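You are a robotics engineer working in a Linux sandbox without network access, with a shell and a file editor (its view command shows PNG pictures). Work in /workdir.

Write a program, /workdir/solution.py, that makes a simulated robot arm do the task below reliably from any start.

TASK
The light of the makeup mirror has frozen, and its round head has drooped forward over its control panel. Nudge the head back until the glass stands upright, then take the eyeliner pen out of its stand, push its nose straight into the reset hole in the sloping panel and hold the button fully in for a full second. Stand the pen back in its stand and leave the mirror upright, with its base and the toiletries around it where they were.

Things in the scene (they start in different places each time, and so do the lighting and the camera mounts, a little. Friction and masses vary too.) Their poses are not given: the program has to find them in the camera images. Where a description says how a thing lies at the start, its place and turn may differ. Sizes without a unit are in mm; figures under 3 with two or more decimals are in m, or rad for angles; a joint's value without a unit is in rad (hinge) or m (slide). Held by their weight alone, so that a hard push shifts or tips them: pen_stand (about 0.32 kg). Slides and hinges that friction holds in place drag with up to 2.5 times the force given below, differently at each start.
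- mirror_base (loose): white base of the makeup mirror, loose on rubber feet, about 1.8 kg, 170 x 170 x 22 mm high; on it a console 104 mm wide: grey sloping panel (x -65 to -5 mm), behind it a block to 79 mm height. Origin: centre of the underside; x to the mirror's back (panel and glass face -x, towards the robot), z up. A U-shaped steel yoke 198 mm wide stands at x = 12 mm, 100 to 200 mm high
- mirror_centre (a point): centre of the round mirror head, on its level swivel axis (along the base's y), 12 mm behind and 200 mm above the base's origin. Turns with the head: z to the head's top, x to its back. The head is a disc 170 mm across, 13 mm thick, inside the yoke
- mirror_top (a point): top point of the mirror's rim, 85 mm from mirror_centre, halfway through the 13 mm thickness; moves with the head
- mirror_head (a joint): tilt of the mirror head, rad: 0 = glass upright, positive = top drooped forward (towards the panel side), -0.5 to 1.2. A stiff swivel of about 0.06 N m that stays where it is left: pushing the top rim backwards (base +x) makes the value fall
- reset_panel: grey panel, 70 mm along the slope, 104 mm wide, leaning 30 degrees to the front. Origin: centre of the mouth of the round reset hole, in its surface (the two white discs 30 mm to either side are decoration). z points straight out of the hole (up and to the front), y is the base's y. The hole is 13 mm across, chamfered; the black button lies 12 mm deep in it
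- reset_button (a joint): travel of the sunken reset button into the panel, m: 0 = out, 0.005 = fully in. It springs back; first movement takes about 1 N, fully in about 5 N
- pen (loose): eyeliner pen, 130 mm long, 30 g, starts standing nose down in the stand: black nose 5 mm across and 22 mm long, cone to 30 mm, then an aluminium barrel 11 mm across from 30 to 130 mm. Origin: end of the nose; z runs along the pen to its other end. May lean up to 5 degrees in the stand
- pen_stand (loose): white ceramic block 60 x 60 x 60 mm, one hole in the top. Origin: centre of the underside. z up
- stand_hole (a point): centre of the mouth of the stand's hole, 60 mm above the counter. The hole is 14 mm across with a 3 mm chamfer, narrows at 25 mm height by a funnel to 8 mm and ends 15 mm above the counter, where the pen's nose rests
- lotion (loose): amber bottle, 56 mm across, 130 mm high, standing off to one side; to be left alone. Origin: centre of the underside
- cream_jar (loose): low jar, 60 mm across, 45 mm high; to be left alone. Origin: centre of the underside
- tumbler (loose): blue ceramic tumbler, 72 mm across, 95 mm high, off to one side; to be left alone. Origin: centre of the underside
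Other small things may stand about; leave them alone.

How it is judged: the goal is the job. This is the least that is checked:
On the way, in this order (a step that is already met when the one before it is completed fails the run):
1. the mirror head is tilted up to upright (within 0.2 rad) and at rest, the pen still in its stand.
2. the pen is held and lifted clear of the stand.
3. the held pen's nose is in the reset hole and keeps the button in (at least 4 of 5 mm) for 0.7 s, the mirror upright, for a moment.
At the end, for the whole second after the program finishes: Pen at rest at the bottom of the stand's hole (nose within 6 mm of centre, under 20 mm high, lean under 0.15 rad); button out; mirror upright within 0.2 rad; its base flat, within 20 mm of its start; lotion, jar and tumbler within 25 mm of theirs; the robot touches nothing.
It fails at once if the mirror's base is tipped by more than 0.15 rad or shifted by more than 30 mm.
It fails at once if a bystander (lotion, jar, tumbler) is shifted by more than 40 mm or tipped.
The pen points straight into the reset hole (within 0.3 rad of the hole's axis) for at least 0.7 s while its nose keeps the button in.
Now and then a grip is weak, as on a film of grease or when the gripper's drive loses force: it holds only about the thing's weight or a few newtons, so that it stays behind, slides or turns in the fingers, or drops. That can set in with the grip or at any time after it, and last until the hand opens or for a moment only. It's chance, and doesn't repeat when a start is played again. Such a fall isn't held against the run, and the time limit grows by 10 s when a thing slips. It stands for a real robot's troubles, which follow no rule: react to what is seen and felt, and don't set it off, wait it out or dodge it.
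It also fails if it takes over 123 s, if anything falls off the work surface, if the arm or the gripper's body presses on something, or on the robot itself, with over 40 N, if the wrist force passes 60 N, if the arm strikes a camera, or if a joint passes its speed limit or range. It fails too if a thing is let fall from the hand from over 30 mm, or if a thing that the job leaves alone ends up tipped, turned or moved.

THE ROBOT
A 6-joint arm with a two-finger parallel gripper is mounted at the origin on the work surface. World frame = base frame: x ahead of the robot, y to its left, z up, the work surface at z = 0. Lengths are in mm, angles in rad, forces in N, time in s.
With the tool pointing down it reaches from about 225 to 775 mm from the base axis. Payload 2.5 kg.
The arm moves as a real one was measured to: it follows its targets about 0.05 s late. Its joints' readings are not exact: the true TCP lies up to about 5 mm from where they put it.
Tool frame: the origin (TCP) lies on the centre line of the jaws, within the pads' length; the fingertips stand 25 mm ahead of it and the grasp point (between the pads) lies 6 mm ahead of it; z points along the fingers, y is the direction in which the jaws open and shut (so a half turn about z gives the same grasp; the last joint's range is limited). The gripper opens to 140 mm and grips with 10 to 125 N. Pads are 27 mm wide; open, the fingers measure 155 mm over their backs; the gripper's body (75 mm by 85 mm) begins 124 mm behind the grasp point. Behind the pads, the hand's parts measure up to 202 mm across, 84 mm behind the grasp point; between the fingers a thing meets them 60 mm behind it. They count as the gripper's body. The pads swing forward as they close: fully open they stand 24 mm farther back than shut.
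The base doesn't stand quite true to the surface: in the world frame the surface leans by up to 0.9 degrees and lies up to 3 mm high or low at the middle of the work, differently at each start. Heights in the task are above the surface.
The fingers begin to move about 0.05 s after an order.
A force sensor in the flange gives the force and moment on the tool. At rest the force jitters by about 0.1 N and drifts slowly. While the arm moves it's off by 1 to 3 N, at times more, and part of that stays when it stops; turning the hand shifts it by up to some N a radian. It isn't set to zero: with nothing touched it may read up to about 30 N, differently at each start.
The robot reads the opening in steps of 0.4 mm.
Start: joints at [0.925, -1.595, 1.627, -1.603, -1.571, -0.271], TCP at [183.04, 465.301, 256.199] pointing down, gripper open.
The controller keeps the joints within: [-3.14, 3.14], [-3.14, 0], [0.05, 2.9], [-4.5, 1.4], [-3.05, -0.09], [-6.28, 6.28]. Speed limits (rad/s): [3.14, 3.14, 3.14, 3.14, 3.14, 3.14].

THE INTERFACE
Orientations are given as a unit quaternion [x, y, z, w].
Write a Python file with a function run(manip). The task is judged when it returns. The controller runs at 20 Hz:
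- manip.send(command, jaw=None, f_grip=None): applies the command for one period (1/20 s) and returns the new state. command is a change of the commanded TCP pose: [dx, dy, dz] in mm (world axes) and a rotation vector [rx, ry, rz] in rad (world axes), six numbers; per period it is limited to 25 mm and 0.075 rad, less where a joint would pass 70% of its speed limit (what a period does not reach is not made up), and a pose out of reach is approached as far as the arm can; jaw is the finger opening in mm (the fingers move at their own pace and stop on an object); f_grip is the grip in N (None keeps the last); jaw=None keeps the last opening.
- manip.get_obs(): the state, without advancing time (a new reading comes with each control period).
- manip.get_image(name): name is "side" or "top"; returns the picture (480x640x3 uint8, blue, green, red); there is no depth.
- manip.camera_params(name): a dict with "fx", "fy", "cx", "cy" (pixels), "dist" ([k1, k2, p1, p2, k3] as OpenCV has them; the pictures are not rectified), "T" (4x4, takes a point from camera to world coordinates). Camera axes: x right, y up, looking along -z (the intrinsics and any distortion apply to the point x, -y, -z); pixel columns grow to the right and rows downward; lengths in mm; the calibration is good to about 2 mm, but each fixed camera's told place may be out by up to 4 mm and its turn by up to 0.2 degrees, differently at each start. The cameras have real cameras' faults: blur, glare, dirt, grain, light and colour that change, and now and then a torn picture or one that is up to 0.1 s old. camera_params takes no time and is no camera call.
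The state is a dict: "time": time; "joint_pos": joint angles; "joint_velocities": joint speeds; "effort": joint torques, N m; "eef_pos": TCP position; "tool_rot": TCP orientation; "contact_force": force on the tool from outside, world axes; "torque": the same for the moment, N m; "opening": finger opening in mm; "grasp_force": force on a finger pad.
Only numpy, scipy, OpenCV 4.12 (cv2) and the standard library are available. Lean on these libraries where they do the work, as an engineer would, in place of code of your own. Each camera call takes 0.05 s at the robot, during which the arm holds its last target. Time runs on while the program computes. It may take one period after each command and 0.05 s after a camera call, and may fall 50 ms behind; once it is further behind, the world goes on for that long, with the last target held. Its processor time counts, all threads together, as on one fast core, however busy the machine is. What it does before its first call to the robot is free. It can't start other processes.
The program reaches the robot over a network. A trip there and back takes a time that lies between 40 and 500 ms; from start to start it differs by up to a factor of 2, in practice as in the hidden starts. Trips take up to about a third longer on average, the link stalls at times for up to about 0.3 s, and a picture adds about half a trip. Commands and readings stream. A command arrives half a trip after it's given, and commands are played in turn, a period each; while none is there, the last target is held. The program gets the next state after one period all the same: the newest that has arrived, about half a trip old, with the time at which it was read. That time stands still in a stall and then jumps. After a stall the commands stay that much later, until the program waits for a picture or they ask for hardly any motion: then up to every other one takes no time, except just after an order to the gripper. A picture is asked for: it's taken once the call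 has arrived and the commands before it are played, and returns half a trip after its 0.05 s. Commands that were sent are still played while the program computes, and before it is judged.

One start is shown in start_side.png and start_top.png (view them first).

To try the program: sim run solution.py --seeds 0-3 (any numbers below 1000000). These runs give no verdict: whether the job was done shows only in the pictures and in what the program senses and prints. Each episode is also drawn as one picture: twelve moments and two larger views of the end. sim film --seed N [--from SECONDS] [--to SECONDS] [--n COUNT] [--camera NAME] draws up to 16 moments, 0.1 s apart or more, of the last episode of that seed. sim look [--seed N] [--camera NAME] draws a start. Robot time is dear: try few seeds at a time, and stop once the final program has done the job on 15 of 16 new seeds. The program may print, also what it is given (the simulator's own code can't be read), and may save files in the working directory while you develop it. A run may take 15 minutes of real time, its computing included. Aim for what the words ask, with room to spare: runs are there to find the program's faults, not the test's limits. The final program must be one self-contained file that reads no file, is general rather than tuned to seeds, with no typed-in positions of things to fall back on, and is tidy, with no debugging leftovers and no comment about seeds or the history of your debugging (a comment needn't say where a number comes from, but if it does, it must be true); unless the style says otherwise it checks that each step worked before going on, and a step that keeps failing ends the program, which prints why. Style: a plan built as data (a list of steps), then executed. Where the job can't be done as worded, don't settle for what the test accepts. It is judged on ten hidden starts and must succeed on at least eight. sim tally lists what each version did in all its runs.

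View /workdir/start_side.png

View /workdir/start_top.png

```bash
cd /workdir; ls -la; sim --help; sim run --help; sim look --help; sim film --help; nproc; python3 -c "import cv2,scipy,numpy;print(cv2.__version__,scipy.__version__,numpy.__version__)"
```

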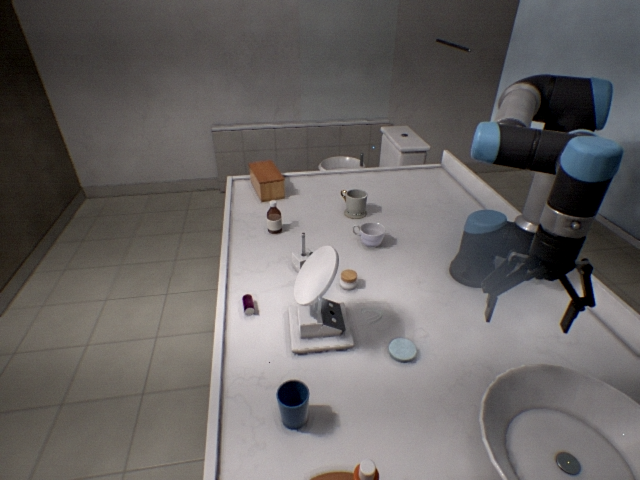

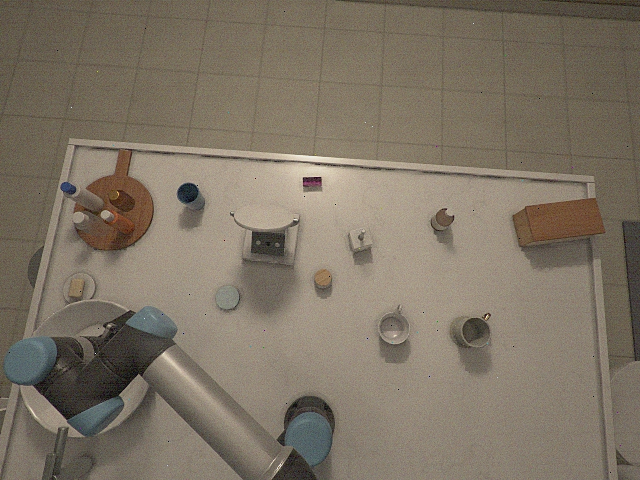

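```text
total 1020
drwxr-xr-x  3 agent agent   4096 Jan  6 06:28 .
drwxr-xr-x 23 root  root    4096 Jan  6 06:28 ..
drwxr-xr-x  2 agent agent   4096 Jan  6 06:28 pics
-rw-r--r--  1 agent agent 419005 Jan  1  1970 start_side.png
-rw-r--r--  1 agent agent 606707 Jan  1  1970 start_top.png
usage: sim [-h] {run,look,film,tally} ...

positional arguments:
  {run,look,film,tally}

options:
  -h, --help            show this help message and exit
usage: sim run [-h] [--seeds SEEDS] [--film] program

positional arguments:
  program

options:
  -h, --help     show this help message and exit
  --seeds SEEDS
  --film
usage: sim look [-h] [--seed SEED] [--camera CAMERA]

options:
  -h, --help       show this help message and exit
  --seed SEED
  --camera CAMERA
usage: sim film [-h] [--seed SEED] [--from START] [--to STOP] [--n N]
                [--camera CAMERA]

options:
  -h, --help       show this help message and exit
  --seed SEED
  --from START
  --to STOP
  --n N
  --camera CAMERA
4
4.12.0 1.16.1 2.3.5
```

```bash
cd /workdir; ls pics; for s in 0 1 2 3; do sim look --seed $s; done; ls pics; sim tally
```

```text
picture: /workdir/pics/look_1.png
picture: /workdir/pics/look_2.png
picture: /workdir/pics/look_3.png
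picture: /workdir/pics/look_4.png
look_1.png
look_2.png
look_3.png
look_4.png
no runs yet
```

View /workdir/pics/look_1.png

View /workdir/pics/look_2.png

View /workdir/pics/look_3.png

View /workdir/pics/look_4.png

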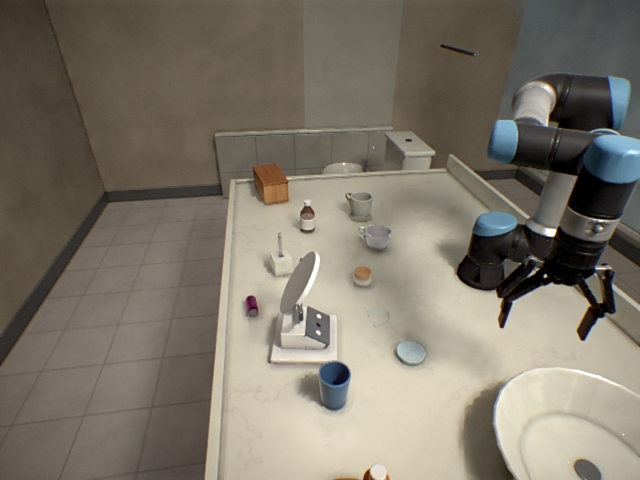

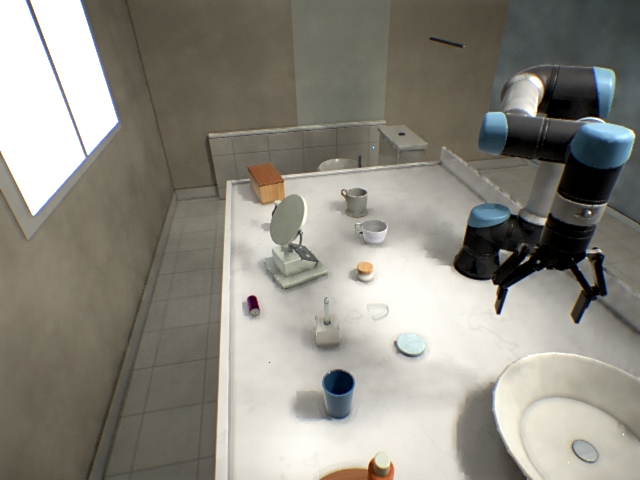

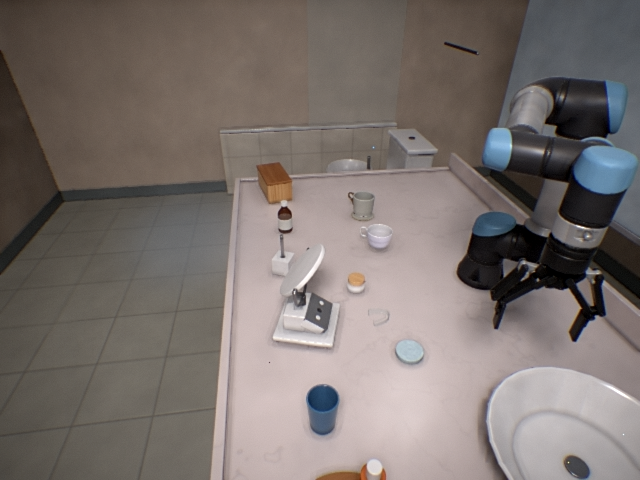

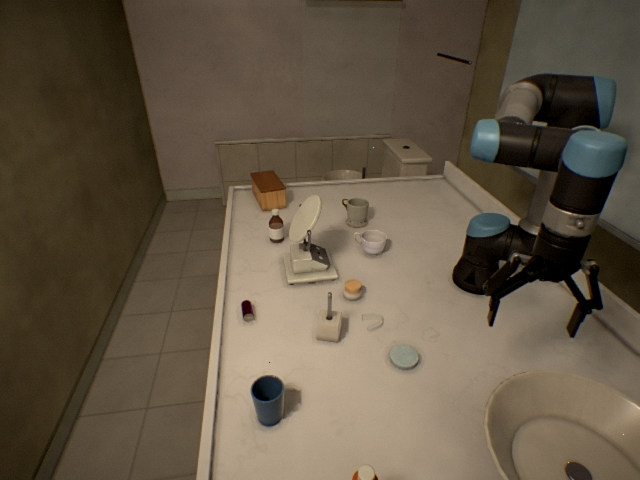

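```bash
cd /workdir; mkdir -p data dev; cat > dev/cap.py <<'E'
import numpy as np, pickle, time, os
def run(manip):
    d={'obs':manip.get_obs(),'cam':{n:manip.camera_params(n) for n in('top','side')},'img':{'top':[],'side':[]}}
    ts=[]
    for i in range(5):
        for n in('top','side'):
            d['img'][n].append(manip.get_image(n)); ts.append(manip.get_obs()['time'])
    print(ts); print(d['obs']); print(d['cam'])
    k=len([f for f in os.listdir('/workdir/data') if f.startswith('cap')])
    pickle.dump(d,open('/workdir/data/cap_%d.pkl'%k,'wb'))
E
time sim run dev/cap.py --seeds 0-1; ls data pics
```

```text
seed 0: ran (5.3 s)
  peaks (forces smoothed over 0.04 s; joint_speed as a share of its limit): {'wrist_N': 0.02, 'joint_speed': 0.0}
  printed:
    [0.2833, 0.675, 1.0917, 1.4917, 1.8833, 2.2833, 2.6833, 3.0917, 3.4833, 3.8833]
    {'time': 0.0, 'joint_pos': array([ 0.924696, -1.5945  ,  1.6272  , -1.6035  , -1.5708  , -0.271308]), 'joint_velocities': array([ 7.86971024e-04, -3.51258693e-04, -2.30762302e-03, -2.17318167e-04,
           -1.77790277e-03, -1.47678117e-05]), 'effort': array([ 2.12499472e-03, -2.30165432e+01, -2.36905723e+01, -2.65946515e+00,
           -1.83444839e-02,  1.08210887e-02]), 'eef_pos': array([183.04206462, 465.29989638, 256.1988611 ]), 'tool_rot': array([8.26462122e-01, 5.62992327e-01, 2.32885263e-06, 1.15007099e-06]), 'contact_force': array([  6.01303138,  11.59686964, -19.42729636]), 'torque': array([ 0.28062132, -0.35267146, -0.12295932]), 'grasp_force': 0.0, 'opening': 139.851}
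    {'top': {'fx': 410.05333333333334, 'fy': 410.05333333333334, 'cx': 319.5, 'cy': 239.5, 'dist': array([0., 0., 0., 0., 0.]), 'T': array([[-2.30871744e-02,  9.75117828e-01, -2.20481753e-01,
             2.72872757e+02],
           [-9.99678970e-01, -2.48199743e-02, -5.09174406e-03,
            -1.66721861e+01],
           [-1.04374018e-02,  2.20293418e-01,  9.75377809e-01,
             1.28991468e+03],
           [ 0.00000000e+00,  0.00000000e+00,  0.00000000e+00,
             1.00000000e+00]])}, 'side': {'fx': 391.97, 'fy': 391.51, 'cx': 324.31, 'cy': 243.04, 'dist': array([-5.293e-02,  5.821e-02,  7.000e-05,  2.400e-04, -1.911e-02]), 'T': array([[-9.86379163e-01, -7.48597387e-02,  1.46465584e-01,
             6.95305633e+02],
           [ 1.63486932e-01, -5.44245427e-01,  8.22841988e-01,
             9.31483959e+02],
           [ 1.81154880e-02,  8.35579400e-01,  5.49070938e-01,
             8.03792450e+02],
           [ 0.00000000e+00,  0.00000000e+00,  0.00000000e+00,
             1.00000000e+00]])}}
seed 1: ran (4.83 s)
  peaks (forces smoothed over 0.04 s; joint_speed as a share of its limit): {'wrist_N': 0.03, 'joint_speed': 0.0}
  printed:
    [0.25, 0.6083, 0.9583, 1.3083, 1.6667, 2.0167, 2.375, 2.725, 3.075, 3.425]
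    {'time': 0.0, 'joint_pos': array([ 0.924696, -1.5945  ,  1.6272  , -1.6035  , -1.5708  , -0.271296]), 'joint_velocities': array([-0.00020024,  0.00028637, -0.00163089,  0.00047101,  0.0011507 ,
            0.00129799]), 'effort': array([-3.28825018e-01, -2.24225197e+01, -2.37141809e+01, -2.68311575e+00,
            3.32577206e-03,  2.51720740e-02]), 'eef_pos': array([183.04206462, 465.29989638, 256.1988611 ]), 'tool_rot': array([8.26465500e-01, 5.62987368e-01, 2.32885953e-06, 1.15005701e-06]), 'contact_force': array([  1.73796811, -11.02724074,  -5.00882501]), 'torque': array([-0.11490261,  0.04749459, -0.13440637]), 'grasp_force': 0.0, 'opening': 139.851}
    {'top': {'fx': 410.05333333333334, 'fy': 410.05333333333334, 'cx': 319.5, 'cy': 239.5, 'dist': array([0., 0., 0., 0., 0.]), 'T': array([[-3.91031079e-02,  9.75602173e-01, -2.16035522e-01,
             2.73801910e+02],
           [-9.99209234e-01, -3.97353202e-02,  1.41792352e-03,
             4.99348012e+00],
           [-7.20091138e-03,  2.15920134e-01,  9.76384475e-01,
             1.31294272e+03],
           [ 0.00000000e+00,  0.00000000e+00,  0.00000000e+00,
             1.00000000e+00]])}, 'side': {'fx': 391.97, 'fy': 391.51, 'cx': 324.31, 'cy': 243.04, 'dist': array([-5.293e-02,  5.821e-02,  7.000e-05,  2.400e-04, -1.911e-02]), 'T': array([[-9.81745388e-01, -1.09882434e-01,  1.55247685e-01,
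             7.04622537e+02],
           [ 1.90067120e-01, -5.36287588e-01,  8.22356439e-01,
             9.53362365e+02],
           [-7.10512087e-03,  8.36852121e-01,  5.47382904e-01,
             8.04386580e+02],
           [ 0.00000000e+00,  0.00000000e+00,  0.00000000e+00,
             1.00000000e+00]])}}
2 run
data:
cap_0.pkl
cap_1.pkl

pics:
look_1.png
look_2.png
look_3.png
look_4.png

real	0m19.388s
user	0m0.060s
sys	0m0.074s
```

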